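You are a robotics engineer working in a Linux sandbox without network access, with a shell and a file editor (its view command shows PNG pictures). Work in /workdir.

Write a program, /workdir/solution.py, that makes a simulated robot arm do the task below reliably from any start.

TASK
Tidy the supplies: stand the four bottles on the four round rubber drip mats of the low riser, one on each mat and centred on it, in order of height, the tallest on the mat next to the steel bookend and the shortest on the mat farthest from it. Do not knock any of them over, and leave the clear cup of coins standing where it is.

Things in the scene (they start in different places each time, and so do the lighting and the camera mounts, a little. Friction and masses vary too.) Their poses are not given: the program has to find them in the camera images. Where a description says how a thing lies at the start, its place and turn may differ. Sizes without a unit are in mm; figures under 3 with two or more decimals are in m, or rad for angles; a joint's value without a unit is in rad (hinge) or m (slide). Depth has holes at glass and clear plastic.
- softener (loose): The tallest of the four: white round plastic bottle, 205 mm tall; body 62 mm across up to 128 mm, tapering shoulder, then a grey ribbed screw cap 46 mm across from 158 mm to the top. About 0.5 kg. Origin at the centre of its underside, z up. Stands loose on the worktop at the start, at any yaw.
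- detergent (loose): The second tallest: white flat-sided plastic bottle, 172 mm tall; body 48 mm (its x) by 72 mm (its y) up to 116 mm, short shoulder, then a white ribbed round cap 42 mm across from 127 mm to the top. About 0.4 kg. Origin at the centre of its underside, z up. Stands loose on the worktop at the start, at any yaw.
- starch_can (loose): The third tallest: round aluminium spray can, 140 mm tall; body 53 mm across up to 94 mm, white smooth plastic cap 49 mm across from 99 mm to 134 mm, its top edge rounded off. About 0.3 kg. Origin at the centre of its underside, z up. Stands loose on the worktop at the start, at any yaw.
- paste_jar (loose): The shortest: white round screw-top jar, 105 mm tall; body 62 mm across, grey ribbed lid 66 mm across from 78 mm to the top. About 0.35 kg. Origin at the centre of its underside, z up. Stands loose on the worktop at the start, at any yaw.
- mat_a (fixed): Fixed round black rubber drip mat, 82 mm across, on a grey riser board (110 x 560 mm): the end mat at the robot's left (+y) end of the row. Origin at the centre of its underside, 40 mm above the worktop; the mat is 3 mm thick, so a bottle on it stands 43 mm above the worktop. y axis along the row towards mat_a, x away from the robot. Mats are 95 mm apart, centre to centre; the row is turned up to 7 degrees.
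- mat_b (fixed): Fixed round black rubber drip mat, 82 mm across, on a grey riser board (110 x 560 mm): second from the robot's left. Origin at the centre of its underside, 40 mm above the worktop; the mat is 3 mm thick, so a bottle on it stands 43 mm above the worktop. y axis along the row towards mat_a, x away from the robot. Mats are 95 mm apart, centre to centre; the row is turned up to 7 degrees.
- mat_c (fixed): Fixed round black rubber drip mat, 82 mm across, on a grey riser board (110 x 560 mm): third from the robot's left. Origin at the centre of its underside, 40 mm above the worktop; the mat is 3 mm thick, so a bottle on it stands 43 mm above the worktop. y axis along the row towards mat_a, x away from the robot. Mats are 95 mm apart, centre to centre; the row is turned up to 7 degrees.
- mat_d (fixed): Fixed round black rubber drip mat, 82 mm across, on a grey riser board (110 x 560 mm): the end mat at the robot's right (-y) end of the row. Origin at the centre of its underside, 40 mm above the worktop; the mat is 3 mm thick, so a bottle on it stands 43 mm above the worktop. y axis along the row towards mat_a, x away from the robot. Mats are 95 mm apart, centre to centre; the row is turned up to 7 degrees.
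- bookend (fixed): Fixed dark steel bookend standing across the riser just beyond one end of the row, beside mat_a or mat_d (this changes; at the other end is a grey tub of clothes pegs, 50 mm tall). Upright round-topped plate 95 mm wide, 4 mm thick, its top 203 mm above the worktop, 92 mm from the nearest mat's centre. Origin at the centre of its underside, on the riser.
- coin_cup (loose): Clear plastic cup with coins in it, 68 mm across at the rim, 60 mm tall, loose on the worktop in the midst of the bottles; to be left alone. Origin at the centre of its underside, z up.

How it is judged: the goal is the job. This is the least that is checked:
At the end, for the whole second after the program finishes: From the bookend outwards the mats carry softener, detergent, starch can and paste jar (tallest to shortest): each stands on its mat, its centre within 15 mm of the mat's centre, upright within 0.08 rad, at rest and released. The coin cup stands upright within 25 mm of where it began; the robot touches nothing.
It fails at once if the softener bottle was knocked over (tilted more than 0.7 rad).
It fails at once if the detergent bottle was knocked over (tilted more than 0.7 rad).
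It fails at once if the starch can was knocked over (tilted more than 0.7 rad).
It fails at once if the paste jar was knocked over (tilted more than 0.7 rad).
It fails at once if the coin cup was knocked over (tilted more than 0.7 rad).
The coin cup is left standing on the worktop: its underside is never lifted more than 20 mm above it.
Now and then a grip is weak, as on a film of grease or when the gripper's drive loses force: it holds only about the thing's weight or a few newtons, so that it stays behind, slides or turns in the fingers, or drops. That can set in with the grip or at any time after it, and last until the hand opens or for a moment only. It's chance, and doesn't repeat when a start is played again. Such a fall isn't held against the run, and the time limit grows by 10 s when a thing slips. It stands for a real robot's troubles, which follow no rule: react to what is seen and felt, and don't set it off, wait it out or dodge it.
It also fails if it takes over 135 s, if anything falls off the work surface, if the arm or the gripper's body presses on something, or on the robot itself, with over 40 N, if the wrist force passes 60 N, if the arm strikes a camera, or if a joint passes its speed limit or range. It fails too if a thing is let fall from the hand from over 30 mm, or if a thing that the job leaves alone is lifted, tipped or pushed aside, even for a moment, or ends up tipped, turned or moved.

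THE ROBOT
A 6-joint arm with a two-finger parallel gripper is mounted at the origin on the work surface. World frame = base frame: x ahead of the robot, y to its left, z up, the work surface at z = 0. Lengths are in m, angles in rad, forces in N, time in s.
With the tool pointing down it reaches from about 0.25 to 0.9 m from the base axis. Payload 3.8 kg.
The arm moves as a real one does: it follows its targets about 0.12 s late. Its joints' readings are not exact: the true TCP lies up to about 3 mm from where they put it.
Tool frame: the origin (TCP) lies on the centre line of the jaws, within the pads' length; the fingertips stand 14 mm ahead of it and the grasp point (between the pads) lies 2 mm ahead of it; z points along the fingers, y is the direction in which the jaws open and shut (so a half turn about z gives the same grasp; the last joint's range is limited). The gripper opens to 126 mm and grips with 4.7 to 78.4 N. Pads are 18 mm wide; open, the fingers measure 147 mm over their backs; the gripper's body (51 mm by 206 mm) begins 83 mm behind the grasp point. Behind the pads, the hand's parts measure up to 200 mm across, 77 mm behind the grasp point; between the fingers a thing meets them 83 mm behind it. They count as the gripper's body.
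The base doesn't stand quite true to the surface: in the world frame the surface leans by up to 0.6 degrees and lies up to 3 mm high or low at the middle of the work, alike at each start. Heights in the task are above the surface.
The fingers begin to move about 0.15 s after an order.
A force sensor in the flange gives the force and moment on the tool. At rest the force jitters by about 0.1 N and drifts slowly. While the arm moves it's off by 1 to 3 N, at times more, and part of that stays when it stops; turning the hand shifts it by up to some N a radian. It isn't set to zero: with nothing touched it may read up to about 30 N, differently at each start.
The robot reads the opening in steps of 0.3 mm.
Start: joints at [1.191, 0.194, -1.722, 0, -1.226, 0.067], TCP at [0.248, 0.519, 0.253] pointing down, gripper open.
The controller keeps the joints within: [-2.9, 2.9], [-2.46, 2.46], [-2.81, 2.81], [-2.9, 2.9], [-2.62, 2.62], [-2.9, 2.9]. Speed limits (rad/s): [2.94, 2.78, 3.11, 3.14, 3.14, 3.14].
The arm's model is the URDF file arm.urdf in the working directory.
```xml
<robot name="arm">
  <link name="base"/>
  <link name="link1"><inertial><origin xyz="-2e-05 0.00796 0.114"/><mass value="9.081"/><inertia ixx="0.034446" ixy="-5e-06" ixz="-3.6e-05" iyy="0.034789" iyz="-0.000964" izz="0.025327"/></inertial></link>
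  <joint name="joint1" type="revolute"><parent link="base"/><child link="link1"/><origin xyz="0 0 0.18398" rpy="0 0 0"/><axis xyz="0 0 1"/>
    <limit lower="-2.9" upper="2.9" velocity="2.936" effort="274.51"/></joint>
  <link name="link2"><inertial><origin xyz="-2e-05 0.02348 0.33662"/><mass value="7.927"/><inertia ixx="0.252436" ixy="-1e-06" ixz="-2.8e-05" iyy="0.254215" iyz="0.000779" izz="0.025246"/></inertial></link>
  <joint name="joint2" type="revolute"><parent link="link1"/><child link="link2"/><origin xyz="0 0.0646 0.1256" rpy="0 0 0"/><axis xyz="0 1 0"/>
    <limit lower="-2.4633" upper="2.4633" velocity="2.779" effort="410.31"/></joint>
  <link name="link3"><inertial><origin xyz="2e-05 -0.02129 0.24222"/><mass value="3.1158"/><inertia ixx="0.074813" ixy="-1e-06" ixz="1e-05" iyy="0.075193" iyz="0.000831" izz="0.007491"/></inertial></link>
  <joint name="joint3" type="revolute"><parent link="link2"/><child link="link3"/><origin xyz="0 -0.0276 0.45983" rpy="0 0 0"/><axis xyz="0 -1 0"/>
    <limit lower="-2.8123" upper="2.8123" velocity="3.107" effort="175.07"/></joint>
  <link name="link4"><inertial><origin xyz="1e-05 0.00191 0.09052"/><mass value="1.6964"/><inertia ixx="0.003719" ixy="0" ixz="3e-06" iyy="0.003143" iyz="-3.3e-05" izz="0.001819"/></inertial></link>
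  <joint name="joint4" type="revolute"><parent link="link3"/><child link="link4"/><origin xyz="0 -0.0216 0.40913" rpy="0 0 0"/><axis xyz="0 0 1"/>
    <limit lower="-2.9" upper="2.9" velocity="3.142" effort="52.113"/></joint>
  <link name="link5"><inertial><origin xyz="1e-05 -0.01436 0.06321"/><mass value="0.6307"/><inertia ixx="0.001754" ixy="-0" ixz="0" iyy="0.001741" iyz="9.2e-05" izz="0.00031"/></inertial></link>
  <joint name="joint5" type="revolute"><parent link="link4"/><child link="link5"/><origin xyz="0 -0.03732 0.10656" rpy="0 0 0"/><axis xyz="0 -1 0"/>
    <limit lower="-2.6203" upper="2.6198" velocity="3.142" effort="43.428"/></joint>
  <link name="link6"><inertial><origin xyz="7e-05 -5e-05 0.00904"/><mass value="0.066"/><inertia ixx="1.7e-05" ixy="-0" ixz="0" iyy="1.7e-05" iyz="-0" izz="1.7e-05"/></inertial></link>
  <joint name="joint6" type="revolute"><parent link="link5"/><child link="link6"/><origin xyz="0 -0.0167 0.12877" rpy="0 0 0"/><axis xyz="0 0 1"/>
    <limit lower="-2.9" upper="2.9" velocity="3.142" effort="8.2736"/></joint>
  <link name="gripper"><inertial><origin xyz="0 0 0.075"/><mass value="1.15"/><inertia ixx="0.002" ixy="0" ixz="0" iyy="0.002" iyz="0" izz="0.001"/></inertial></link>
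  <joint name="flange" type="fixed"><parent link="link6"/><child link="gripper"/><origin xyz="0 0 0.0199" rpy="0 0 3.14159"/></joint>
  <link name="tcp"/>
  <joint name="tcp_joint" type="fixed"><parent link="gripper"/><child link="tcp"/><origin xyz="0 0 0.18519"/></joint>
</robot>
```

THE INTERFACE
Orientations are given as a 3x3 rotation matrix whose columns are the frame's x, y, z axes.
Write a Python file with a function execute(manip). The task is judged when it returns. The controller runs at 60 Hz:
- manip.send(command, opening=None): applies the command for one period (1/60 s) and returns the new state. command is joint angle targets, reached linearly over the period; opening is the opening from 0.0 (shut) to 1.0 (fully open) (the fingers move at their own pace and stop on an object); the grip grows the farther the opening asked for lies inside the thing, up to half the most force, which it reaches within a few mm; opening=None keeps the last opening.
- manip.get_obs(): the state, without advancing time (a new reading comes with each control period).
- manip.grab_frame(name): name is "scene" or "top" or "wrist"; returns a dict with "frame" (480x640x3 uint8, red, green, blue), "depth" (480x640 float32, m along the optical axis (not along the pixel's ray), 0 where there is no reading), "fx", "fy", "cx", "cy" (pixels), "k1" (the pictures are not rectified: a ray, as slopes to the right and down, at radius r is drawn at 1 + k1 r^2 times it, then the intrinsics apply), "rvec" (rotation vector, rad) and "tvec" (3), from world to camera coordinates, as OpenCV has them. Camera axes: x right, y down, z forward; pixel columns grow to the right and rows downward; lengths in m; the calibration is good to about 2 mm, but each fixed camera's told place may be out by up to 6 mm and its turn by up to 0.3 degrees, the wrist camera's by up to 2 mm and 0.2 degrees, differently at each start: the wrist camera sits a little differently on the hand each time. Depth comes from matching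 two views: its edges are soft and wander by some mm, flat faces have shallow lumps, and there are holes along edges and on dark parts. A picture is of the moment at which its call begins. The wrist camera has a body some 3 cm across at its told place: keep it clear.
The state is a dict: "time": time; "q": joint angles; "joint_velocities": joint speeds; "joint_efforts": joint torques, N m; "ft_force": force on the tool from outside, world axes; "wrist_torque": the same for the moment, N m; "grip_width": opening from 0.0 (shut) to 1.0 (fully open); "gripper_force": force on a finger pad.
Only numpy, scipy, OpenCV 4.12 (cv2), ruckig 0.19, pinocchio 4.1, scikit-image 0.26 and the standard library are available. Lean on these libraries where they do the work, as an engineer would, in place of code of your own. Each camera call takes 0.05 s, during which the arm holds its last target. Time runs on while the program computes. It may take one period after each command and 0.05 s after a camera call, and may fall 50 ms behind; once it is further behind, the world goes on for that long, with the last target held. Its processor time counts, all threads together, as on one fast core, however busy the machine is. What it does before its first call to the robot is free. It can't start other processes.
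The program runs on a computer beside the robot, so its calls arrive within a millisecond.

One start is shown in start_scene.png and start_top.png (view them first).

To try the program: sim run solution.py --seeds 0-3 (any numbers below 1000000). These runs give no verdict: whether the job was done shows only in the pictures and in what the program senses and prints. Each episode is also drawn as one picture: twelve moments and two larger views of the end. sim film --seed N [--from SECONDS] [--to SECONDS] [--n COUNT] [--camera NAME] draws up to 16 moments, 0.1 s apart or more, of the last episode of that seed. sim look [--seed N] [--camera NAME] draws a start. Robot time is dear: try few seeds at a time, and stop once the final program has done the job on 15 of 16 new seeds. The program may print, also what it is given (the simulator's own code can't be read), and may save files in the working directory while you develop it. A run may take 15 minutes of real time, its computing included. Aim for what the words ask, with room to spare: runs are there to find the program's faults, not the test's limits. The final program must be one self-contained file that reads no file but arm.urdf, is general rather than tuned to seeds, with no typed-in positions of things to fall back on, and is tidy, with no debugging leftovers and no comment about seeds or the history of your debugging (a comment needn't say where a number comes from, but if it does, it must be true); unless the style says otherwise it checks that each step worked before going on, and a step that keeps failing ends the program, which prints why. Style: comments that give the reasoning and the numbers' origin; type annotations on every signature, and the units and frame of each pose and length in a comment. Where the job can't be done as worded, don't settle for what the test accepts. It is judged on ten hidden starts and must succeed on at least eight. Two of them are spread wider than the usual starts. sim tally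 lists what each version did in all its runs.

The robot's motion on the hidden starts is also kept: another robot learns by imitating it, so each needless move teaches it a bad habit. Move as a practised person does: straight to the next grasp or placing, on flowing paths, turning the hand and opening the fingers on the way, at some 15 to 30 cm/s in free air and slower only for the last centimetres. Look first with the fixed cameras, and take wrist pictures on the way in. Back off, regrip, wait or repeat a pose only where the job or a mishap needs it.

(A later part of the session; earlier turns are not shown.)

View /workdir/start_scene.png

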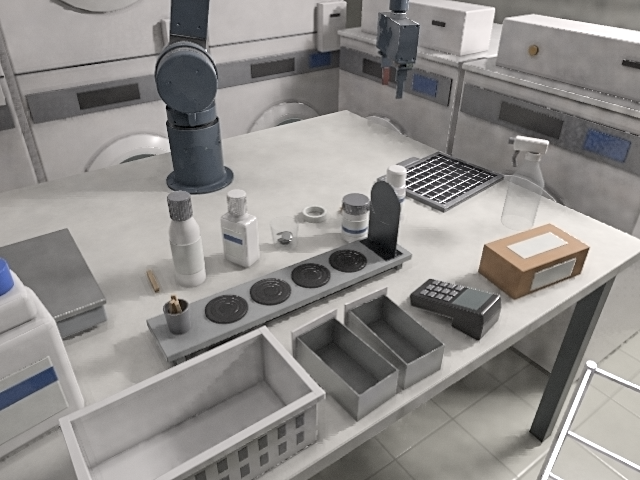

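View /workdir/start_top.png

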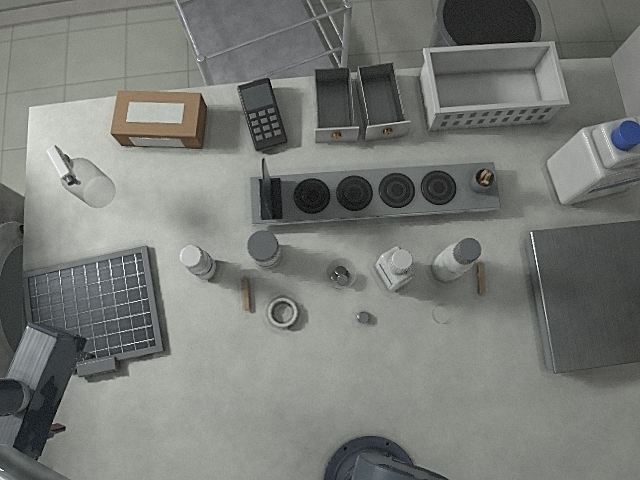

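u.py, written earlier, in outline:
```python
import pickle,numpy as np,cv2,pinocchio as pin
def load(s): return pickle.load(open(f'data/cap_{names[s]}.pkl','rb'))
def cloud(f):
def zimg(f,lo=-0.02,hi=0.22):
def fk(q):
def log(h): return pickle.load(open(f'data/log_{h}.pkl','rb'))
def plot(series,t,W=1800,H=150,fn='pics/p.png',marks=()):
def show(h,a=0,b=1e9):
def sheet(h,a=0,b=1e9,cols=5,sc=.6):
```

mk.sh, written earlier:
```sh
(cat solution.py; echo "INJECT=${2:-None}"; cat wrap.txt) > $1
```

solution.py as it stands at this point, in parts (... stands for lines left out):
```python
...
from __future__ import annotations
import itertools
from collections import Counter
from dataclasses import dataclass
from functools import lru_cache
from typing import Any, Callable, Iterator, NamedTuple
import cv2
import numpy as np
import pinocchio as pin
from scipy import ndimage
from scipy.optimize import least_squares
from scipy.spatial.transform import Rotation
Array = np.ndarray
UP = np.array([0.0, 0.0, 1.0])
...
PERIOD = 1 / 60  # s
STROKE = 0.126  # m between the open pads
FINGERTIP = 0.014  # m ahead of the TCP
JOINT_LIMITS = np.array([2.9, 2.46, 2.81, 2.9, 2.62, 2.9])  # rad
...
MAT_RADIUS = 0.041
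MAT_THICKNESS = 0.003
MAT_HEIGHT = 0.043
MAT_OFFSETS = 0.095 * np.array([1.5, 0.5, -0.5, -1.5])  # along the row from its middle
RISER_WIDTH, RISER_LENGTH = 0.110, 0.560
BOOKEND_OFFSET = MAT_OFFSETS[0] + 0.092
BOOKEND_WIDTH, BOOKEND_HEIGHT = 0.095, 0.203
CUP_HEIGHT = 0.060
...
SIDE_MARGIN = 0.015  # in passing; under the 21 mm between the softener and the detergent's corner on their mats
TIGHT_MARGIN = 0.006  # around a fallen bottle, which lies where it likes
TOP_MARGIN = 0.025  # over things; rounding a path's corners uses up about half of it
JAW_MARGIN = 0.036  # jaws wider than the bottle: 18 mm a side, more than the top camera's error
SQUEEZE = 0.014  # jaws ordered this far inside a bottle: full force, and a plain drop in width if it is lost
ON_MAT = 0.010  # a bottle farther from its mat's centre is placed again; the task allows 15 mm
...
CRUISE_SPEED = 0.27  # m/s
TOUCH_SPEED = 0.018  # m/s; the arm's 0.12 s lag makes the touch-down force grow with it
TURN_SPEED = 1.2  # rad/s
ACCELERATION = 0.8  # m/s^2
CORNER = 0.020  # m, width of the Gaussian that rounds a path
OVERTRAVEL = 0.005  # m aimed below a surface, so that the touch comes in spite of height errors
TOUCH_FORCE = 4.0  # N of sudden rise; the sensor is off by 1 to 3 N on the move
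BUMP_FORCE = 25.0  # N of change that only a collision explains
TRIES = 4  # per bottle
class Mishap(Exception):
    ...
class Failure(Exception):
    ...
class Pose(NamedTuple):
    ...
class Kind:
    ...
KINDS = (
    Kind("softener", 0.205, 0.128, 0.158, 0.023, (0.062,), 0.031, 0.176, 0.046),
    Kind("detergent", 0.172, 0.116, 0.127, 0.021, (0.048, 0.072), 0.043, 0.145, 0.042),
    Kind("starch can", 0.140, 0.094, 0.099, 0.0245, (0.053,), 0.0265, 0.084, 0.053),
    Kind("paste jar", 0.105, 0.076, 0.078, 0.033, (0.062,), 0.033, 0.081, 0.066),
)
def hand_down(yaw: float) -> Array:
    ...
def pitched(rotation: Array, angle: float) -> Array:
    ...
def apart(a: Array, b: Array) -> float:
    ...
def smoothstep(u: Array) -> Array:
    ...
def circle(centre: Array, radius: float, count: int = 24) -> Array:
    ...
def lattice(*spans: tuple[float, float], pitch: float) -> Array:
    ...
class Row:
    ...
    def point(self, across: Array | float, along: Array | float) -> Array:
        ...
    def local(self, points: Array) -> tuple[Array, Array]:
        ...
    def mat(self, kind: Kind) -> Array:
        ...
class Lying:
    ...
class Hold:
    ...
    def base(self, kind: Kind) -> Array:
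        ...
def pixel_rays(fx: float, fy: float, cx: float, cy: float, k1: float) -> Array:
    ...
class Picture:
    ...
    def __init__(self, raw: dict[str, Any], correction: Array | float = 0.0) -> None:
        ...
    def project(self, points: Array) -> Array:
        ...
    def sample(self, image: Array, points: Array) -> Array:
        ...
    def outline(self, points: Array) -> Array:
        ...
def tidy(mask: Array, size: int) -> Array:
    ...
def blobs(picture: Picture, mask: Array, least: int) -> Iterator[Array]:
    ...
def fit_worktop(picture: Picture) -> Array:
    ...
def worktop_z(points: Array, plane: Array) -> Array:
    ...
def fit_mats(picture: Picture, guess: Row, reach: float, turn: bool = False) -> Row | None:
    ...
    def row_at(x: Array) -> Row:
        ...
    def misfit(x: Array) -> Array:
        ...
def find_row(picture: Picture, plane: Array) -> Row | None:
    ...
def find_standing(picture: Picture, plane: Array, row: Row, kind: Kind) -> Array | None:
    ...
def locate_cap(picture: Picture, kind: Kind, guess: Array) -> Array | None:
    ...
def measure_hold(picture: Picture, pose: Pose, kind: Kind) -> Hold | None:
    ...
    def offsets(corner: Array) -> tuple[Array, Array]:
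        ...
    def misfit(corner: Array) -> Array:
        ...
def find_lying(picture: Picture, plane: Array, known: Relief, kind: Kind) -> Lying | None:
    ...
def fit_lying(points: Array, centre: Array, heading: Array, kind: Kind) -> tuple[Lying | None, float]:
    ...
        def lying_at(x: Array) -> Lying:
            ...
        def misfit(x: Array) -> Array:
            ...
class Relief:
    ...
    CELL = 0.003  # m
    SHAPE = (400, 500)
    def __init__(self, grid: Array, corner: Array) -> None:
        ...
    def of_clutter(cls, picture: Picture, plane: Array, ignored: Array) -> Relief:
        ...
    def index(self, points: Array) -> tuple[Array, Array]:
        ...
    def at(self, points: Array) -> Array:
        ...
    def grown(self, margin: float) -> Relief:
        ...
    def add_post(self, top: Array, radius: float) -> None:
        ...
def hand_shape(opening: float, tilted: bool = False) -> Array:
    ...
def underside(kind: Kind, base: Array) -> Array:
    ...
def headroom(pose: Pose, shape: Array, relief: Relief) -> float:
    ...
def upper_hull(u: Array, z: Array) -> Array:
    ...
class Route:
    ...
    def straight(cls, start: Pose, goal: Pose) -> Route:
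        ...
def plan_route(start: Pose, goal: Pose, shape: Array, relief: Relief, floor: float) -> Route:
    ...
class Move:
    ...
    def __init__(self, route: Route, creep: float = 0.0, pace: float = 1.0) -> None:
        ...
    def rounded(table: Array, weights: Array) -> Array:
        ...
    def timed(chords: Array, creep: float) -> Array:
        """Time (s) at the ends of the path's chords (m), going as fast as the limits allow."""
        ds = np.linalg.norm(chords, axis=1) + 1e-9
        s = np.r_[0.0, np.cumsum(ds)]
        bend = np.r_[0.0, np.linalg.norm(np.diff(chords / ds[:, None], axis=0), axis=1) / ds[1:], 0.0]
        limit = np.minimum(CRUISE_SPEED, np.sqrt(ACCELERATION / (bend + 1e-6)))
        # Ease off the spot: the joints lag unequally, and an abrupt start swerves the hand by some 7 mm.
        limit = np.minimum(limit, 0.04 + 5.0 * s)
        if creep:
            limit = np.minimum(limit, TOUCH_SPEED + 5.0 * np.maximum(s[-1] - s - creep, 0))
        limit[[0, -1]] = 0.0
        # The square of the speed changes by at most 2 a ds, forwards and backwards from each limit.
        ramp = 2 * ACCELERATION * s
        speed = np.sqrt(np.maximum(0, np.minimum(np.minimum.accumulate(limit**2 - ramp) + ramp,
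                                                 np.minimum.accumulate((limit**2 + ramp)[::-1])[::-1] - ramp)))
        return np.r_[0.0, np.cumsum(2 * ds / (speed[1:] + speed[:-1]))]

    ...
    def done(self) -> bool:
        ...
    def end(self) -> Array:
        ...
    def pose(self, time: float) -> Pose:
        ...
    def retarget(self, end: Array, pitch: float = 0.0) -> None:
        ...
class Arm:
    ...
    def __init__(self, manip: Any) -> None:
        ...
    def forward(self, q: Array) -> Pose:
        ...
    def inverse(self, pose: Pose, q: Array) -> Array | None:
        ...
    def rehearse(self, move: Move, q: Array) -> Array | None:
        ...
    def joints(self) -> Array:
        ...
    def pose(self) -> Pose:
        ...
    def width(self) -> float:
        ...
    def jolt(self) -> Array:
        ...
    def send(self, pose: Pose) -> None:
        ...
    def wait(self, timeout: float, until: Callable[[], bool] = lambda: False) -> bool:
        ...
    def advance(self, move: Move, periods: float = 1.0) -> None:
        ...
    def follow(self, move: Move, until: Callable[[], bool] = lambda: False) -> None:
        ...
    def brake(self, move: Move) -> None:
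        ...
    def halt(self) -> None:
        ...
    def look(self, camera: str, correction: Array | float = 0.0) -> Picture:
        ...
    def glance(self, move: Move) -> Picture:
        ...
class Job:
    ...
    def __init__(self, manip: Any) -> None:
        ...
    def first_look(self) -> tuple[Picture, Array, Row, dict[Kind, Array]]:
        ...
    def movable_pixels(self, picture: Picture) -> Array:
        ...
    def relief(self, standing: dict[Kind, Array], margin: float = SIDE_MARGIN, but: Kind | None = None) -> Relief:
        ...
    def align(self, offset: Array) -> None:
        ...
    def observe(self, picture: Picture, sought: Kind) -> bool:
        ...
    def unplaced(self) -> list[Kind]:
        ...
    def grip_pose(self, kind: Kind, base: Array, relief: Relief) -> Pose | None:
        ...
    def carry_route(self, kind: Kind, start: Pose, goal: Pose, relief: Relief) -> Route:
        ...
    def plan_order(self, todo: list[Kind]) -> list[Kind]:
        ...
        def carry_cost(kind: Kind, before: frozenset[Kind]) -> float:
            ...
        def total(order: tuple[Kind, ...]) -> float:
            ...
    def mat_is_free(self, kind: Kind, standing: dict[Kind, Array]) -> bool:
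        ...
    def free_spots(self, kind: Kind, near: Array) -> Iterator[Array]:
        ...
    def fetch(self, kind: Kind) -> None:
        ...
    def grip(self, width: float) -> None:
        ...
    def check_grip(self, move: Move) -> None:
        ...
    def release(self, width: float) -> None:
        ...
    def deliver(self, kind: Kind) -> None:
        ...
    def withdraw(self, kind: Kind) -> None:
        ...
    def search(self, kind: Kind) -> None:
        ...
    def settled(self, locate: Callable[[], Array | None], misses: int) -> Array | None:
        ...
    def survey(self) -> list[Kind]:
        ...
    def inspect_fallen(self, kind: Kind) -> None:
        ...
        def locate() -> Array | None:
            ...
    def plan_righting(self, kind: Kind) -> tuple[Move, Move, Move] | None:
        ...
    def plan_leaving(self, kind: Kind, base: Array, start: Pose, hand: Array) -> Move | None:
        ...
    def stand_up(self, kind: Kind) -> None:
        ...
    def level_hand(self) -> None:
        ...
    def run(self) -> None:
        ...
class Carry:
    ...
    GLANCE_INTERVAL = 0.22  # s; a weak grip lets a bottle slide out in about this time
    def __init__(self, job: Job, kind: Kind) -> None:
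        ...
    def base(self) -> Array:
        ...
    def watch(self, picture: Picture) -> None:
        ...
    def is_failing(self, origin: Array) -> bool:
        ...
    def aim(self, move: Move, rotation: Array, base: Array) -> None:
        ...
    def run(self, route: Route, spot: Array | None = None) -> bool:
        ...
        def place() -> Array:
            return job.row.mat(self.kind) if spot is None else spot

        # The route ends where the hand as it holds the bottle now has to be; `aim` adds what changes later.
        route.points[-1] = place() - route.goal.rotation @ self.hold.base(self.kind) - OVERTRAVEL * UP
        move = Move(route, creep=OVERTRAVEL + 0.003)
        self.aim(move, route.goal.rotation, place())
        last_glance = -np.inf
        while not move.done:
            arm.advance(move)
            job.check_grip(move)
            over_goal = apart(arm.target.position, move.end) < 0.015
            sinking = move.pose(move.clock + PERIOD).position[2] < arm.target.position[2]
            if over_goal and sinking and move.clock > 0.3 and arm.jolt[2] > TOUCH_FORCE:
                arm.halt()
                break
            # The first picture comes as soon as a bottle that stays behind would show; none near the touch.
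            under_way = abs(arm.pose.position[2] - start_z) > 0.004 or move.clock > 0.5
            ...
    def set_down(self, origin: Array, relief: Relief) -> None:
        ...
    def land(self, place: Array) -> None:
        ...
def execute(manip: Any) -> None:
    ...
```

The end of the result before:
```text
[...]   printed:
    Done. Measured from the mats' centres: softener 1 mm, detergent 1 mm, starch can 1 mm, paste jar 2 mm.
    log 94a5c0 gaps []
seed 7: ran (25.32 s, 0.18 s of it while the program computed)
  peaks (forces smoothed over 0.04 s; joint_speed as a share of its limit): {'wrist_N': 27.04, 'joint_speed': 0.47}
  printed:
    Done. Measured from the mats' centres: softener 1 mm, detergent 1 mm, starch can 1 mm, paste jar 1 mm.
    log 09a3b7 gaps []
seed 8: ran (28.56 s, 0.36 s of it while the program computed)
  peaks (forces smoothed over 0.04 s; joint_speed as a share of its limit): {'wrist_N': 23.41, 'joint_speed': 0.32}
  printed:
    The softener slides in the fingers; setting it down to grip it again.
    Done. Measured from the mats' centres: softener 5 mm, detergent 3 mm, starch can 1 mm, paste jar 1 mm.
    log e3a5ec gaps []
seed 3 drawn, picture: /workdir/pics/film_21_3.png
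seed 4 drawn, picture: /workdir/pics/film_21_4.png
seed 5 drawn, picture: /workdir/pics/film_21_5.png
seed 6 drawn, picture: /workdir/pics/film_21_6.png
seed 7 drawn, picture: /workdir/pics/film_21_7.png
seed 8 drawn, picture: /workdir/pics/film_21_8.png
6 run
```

```bash
cd /workdir; python3 -c "
from u import *
show('e3a5ec',0,15)
import solution as S
for h in 'd85bc3 27e137 357b30 94a5c0 09a3b7 e3a5ec'.split():
  rows,pics=log(h);print(h,len(pics),rows[0][2]['time'])
  for n,o,f in pics:
    if o['gripper_force']>5:
      k=S.KINDS[int(np.argmin([abs(k.grip_width-.002-o['grip_width']*.126) for k in S.KINDS]))];T=fk(o['q']);H=S.measure_hold(S.Picture(f),S.Pose(T[:3,3],T[:3,:3]),k)
      print(k.name[:2]+':'+('None' if H is None else '%.0f,%.0f,%.2f'%(H.top[0]*1e3,H.top[2]*1e3,H.tilt)),end=' ')
  print()
"
```

View /workdir/pics/p.png

View /workdir/pics/film_21_8.png

```text
d85bc3 45 0.7333
so:-1,-28,-0.00 so:-1,-28,-0.01 so:-1,-28,-0.01 so:-1,-28,-0.00 so:-1,-28,-0.01 so:-1,-28,-0.01 so:-1,-28,-0.01 so:-1,-28,-0.00 so:-1,-28,-0.01 so:-1,-28,-0.01 st:-0,-55,-0.00 st:-0,-55,-0.01 st:-0,-55,-0.01 st:-0,-55,-0.00 st:-0,-55,-0.00 st:-0,-54,0.00 de:-1,-26,-0.00 de:-1,-26,-0.00 de:-1,-26,-0.00 de:-1,-26,-0.01 de:-1,-26,0.00 de:-1,-26,-0.01 de:-1,-26,0.00 de:-1,-26,-0.00 de:-1,-26,-0.00 pa:-2,-23,-0.00 pa:-2,-23,-0.00 pa:-2,-23,-0.00 pa:-2,-23,-0.00 pa:-2,-23,-0.01 pa:-2,-23,-0.00 pa:-2,-23,-0.01 pa:-2,-23,-0.01 pa:-2,-23,-0.01 
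27e137 40 0.9833
pa:-1,-23,-0.01 pa:-1,-23,-0.00 pa:-1,-23,-0.01 pa:-1,-23,-0.00 pa:-1,-23,-0.01 pa:-1,-23,-0.01 pa:-1,-23,-0.01 pa:-1,-23,-0.01 pa:-1,-23,-0.01 st:-0,-55,0.00 st:-0,-53,0.01 st:-0,-53,0.01 st:-0,-53,0.00 st:-0,-53,0.00 st:-0,-53,0.01 st:-0,-53,0.01 de:-1,-26,-0.01 de:-1,-26,-0.01 de:-1,-26,-0.01 de:-1,-26,-0.01 de:-1,-26,-0.01 de:-1,-26,-0.01 so:-1,-28,-0.01 so:-1,-28,-0.01 so:-1,-28,-0.01 so:-1,-28,-0.01 so:-1,-28,-0.01 so:-1,-28,-0.01 so:-1,-28,-0.01 
357b30 52 0.9333
st:-1,-55,0.02 st:-1,-55,0.00 st:-0,-55,-0.00 st:-1,-55,0.01 st:-1,-55,0.00 st:-1,-55,0.01 st:-0,-55,0.00 st:-1,-55,0.01 st:-1,-55,-0.00 st:-0,-55,0.00 de:-1,-26,-0.01 de:-1,-26,-0.00 de:-1,-26,-0.01 de:-1,-26,-0.01 de:-1,-26,-0.01 de:-1,-26,-0.00 de:-1,-26,-0.00 de:-1,-26,-0.01 de:-1,-26,-0.01 pa:-2,-23,-0.00 pa:-2,-23,-0.00 pa:-2,-23,-0.01 pa:-2,-23,-0.00 pa:-2,-23,-0.00 pa:-2,-23,-0.00 pa:-2,-23,-0.01 pa:-2,-23,-0.01 pa:-2,-22,-0.01 so:-1,-28,-0.01 so:-1,-28,-0.00 so:-1,-28,-0.01 so:-1,-28,-0.01 so:-1,-28,-0.01 so:-1,-28,-0.01 so:-1,-28,-0.01 so:-1,-28,-0.01 so:-1,-28,-0.01 so:-1,-28,-0.00 so:-1,-28,-0.01 so:-1,-28,-0.01 so:-1,-28,-0.01 
94a5c0 43 0.8417
de:-2,-26,0.00 de:-2,-26,-0.00 de:-2,-26,0.00 de:-2,-26,-0.00 de:-2,-26,-0.00 de:-2,-26,-0.01 de:-2,-26,-0.01 de:-2,-26,-0.01 pa:-0,-22,-0.01 pa:-0,-22,-0.00 pa:-0,-22,-0.01 pa:-0,-22,-0.01 pa:-0,-22,-0.01 pa:-0,-22,-0.01 pa:-0,-22,-0.01 pa:-1,-22,-0.01 st:-1,-55,-0.01 st:-1,-55,-0.01 st:-1,-55,-0.00 st:-1,-55,-0.01 st:-1,-55,0.00 st:-1,-55,0.00 st:-1,-54,0.01 st:-2,-55,0.00 st:-1,-55,-0.00 so:-2,-27,-0.01 so:-2,-27,-0.00 so:-2,-27,-0.00 so:-2,-27,-0.00 so:-2,-27,-0.01 so:-2,-27,-0.01 so:-2,-27,-0.00 
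09a3b7 45 0.2167
so:-1,-28,-0.01 so:-1,-28,-0.01 so:-1,-28,-0.01 so:-1,-28,-0.00 so:-1,-28,-0.00 so:-1,-28,-0.01 so:-1,-28,-0.01 so:-1,-28,-0.00 so:-1,-28,-0.00 st:-2,-55,0.01 st:-2,-55,0.01 st:-2,-55,0.01 st:-2,-55,0.01 st:-2,-55,0.01 st:-2,-55,0.00 st:-2,-55,0.02 st:-2,-55,0.01 st:-2,-55,0.01 st:-2,-55,0.01 pa:0,-23,-0.01 pa:1,-23,-0.01 pa:1,-23,-0.01 pa:0,-23,-0.01 pa:1,-23,-0.01 pa:1,-23,-0.01 pa:1,-23,-0.01 pa:0,-23,-0.01 de:-1,-26,-0.01 de:-1,-26,-0.01 de:-1,-26,-0.01 de:-1,-26,-0.01 de:-1,-26,-0.00 de:-1,-26,0.00 de:-1,-26,-0.01 
e3a5ec 53 0.4167
st:-0,-55,-0.00 st:-0,-55,0.00 st:-0,-55,0.01 st:-0,-55,0.01 st:-0,-55,0.00 st:-0,-55,0.00 st:-0,-55,-0.00 st:-0,-55,0.00 so:-1,-28,-0.01 so:-1,-19,0.00 so:-1,-14,-0.00 so:-1,-14,0.00 so:-0,-30,-0.00 so:-0,-30,-0.00 so:-0,-30,-0.01 so:-0,-30,-0.00 so:0,-30,-0.00 so:-0,-30,-0.00 so:0,-30,-0.00 de:-0,-26,-0.00 de:-0,-25,0.00 de:0,-22,-0.00 de:1,-21,-0.07 de:1,-21,-0.07 de:1,-21,-0.07 de:1,-21,-0.07 de:1,-21,-0.07 de:1,-21,-0.07 pa:-1,-23,-0.01 pa:-1,-23,-0.01 pa:-1,-23,-0.01 pa:-1,-23,-0.01 pa:-1,-23,-0.01 pa:-1,-23,-0.01 pa:-1,-23,-0.01 pa:-1,-23,-0.01 pa:-1,-23,-0.01 pa:-1,-23,-0.01 pa:-1,-23,-0.01 pa:-1,-22,-0.01 pa:-1,-23,-0.01
```

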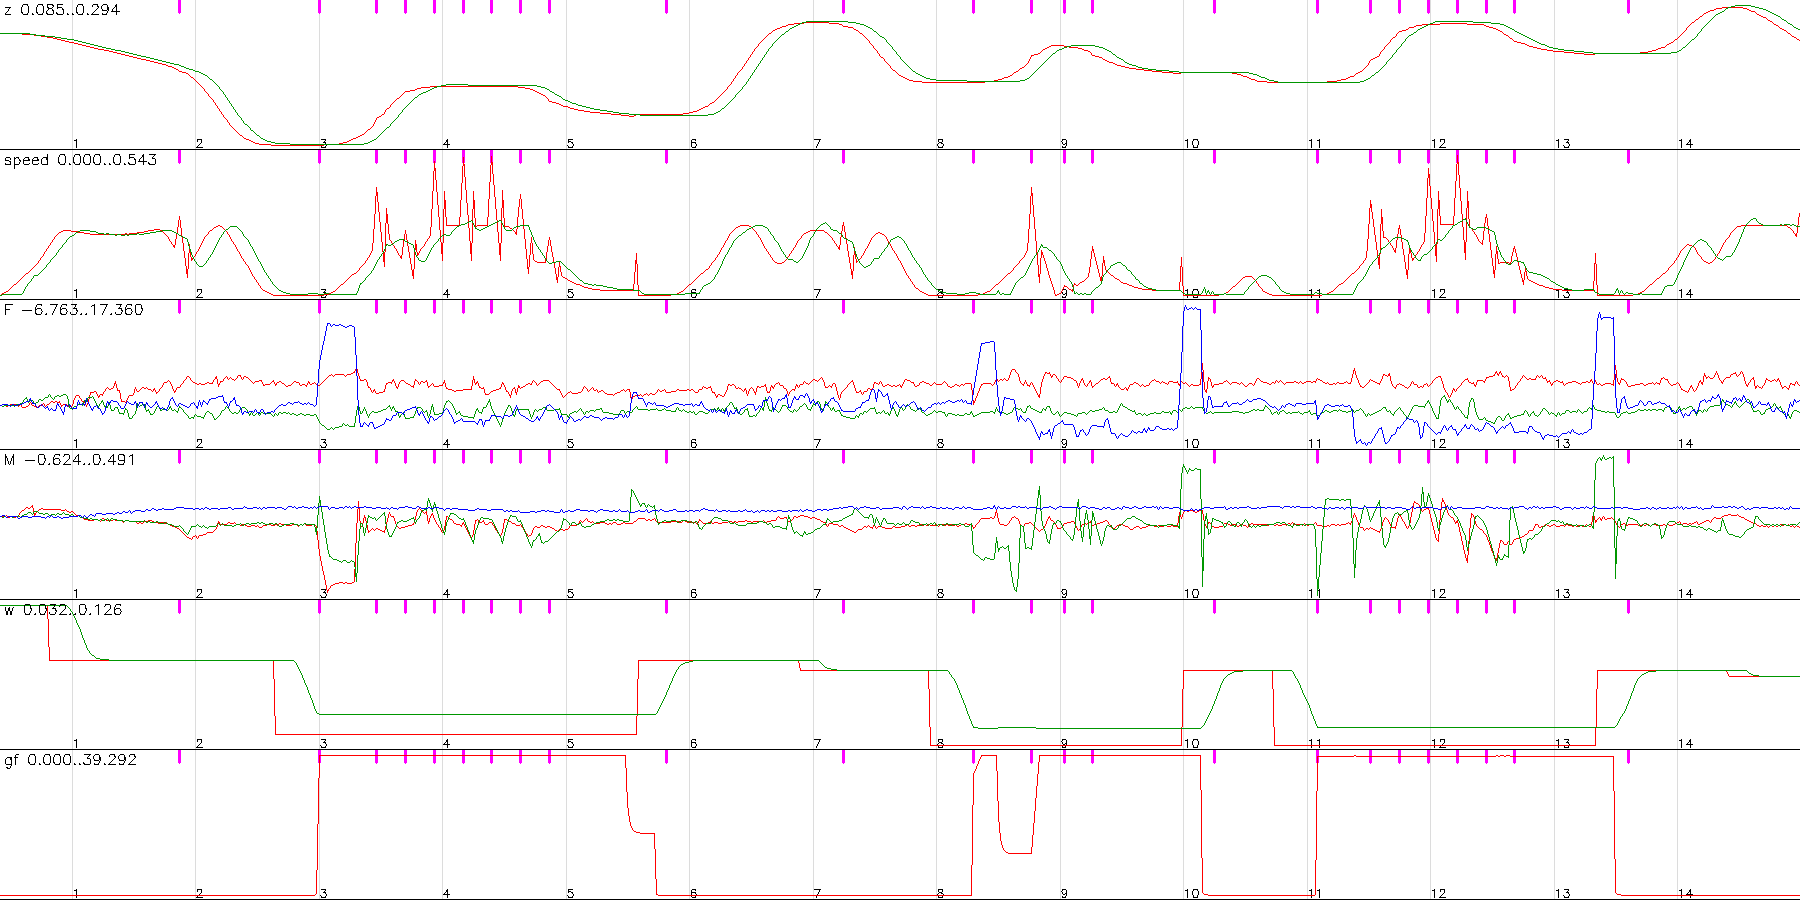

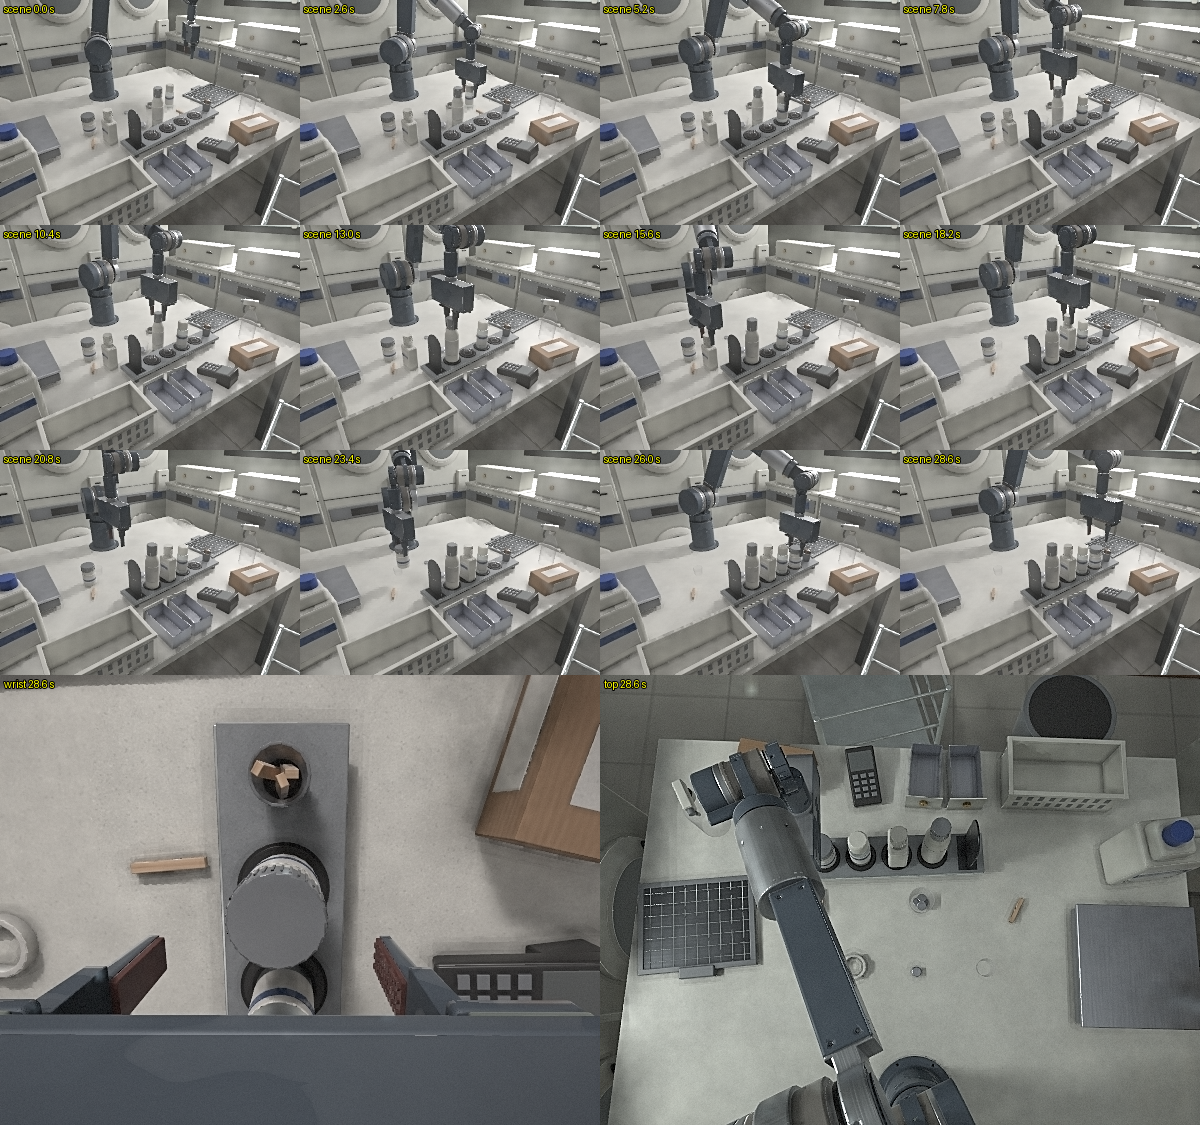

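```bash
cd /workdir; sed -i 's/limit, 0.04 + 5.0 \* s)/limit, 0.03 + 4.0 * s)/; s/start_z) > 0.004 or/start_z) > 0.002 or/' solution.py; sh mk.sh droptest.py "(1,1.0,0.3,6)"; sim run droptest.py --seeds 3-6
```

```text
seed 3: ran (45.37 s, 0.7 s of it while the program computed)
  peaks (forces smoothed over 0.04 s; joint_speed as a share of its limit): {'wrist_N': 22.05, 'joint_speed': 0.59}
  printed:
    Trouble with the softener at 4.6 s: it slipped out of the fingers.
    Done. Measured from the mats' centres: softener 1 mm, detergent 0 mm, starch can 0 mm, paste jar 1 mm.
    log d85bc3 gaps [(8.71, 0.17), (11.07, 0.16), (21.27, 0.12)]
seed 4: ran (29.43 s, 0.4 s of it while the program computed)
  peaks (forces smoothed over 0.04 s; joint_speed as a share of its limit): {'wrist_N': 28.87, 'joint_speed': 0.27}
  printed:
    The paste jar slides in the fingers; setting it down to grip it again.
    Trouble with the paste jar at 4.0 s: it slipped out of the fingers.
    Done. Measured from the mats' centres: softener 0 mm, detergent 1 mm, starch can 2 mm, paste jar 2 mm.
    log 27e137 gaps [(5.96, 0.21)]
seed 5: ran (22.26 s, 0.57 s of it while the program computed)
  peaks (forces smoothed over 0.04 s; joint_speed as a share of its limit): {'wrist_N': 18.17, 'joint_speed': 0.28}
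  printed:
    Trouble with the starch can at 5.1 s: it slipped out of the fingers.
    Stopped: there is no room for the hand at the starch can.
    log 357b30 gaps [(6.74, 0.12), (9.18, 0.12)]
seed 6: ran (27.17 s, 1.71 s of it while the program computed)
  peaks (forces smoothed over 0.04 s; joint_speed as a share of its limit): {'wrist_N': 5.98, 'joint_speed': 0.29}
  printed:
    Trouble with the detergent at 4.9 s: it slipped out of the fingers.
    Trouble with the detergent at 14.0 s: it is not seen lying still.
    Trouble with the detergent at 20.9 s: it is not seen lying still.
    Stopped: the detergent cannot be found.
    log 94a5c0 gaps [(9.52, 0.35), (10.85, 0.12), (13.36, 0.18), (13.97, 0.15), (17.5, 0.26), (20.14, 0.23), (20.56, 0.13), (20.88, 0.13), (24.39, 0.28), (25.31, 0.13)]
seed 3 drawn, picture: /workdir/pics/film_25_3.png
seed 4 drawn, picture: /workdir/pics/film_25_4.png
seed 5 drawn, picture: /workdir/pics/film_25_5.png
seed 6 drawn, picture: /workdir/pics/film_25_6.png
4 run
```

View /workdir/pics/film_25_3.png

View /workdir/pics/film_25_5.png

```bash
cd /workdir; sim tally; python3 -c "
from u import *
sheet('94a5c0',4,15,cols=4,sc=.75)"
```

View /workdir/pics/m.png

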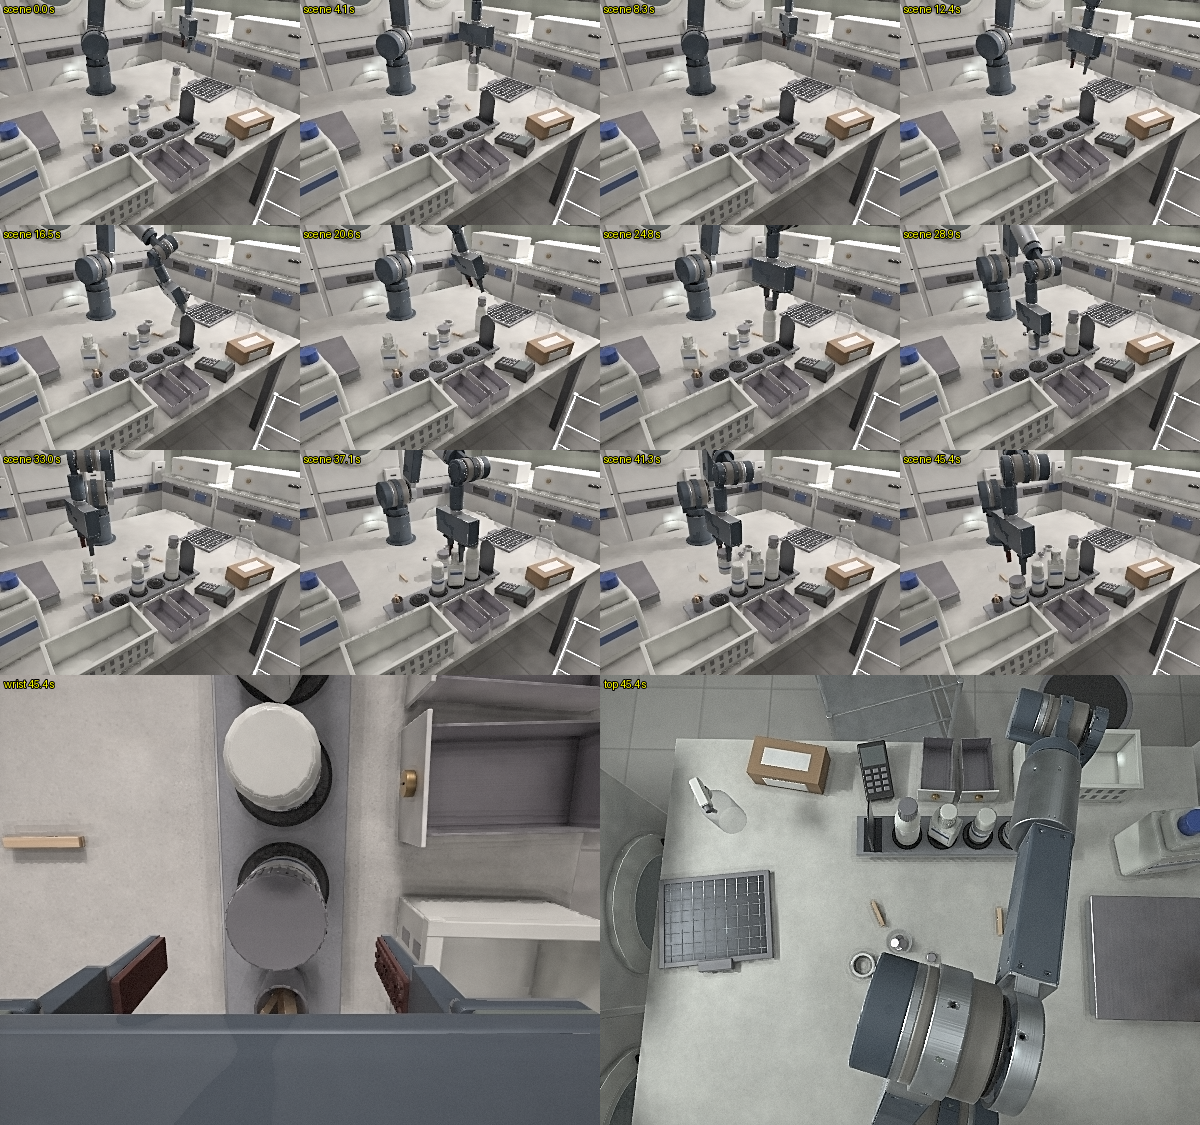

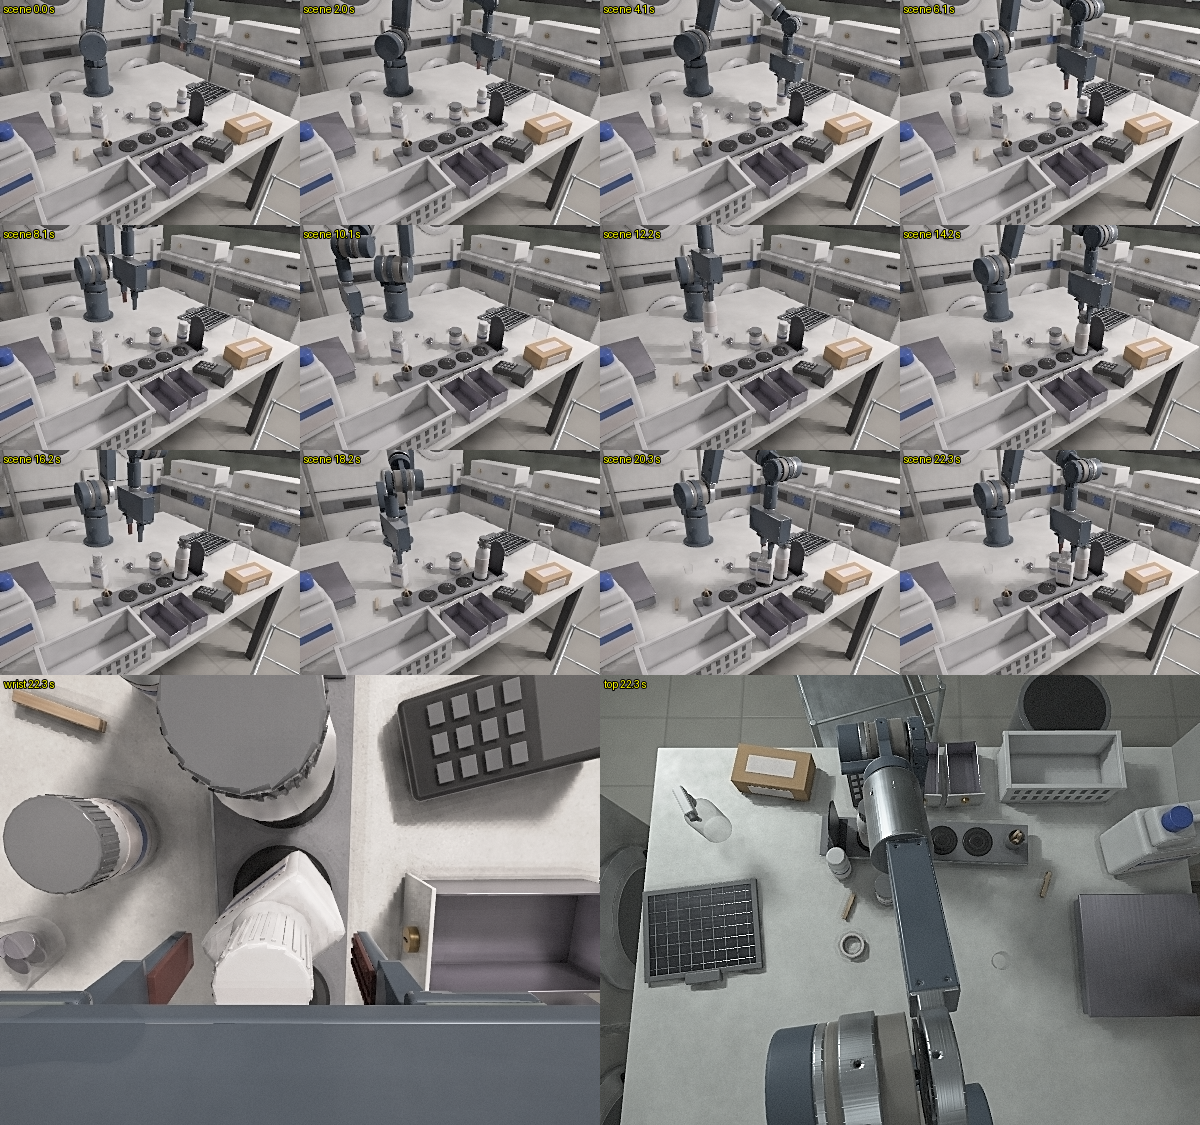

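```text
version 1, cap.py: 6 runs, on seeds 1-6; peak wrist force 0 N, highest fall 0 mm, largest shift of a thing to be left alone 0 mm
version 2, dev.py: 2 runs, on seeds 1-2; peak wrist force 27 N, highest fall 0 mm, largest shift of a thing to be left alone 0 mm
version 3, dev.py: 6 runs, on seeds 3-8; peak wrist force 33 N, highest fall 0 mm, largest shift of a thing to be left alone 0 mm
version 4, droptest.py: 1 runs, on seeds 3; peak wrist force 15 N, highest fall 0 mm, largest shift of a thing to be left alone 0 mm
version 5, dev.py: 6 runs, on seeds 3-8; peak wrist force 28 N, highest fall 0 mm, largest shift of a thing to be left alone 0 mm
version 6, droptest.py: 4 runs, on seeds 3-6; peak wrist force 29 N, highest fall 72 mm, largest shift of a thing to be left alone 92 mm
The program as it stands hasn't run.
```

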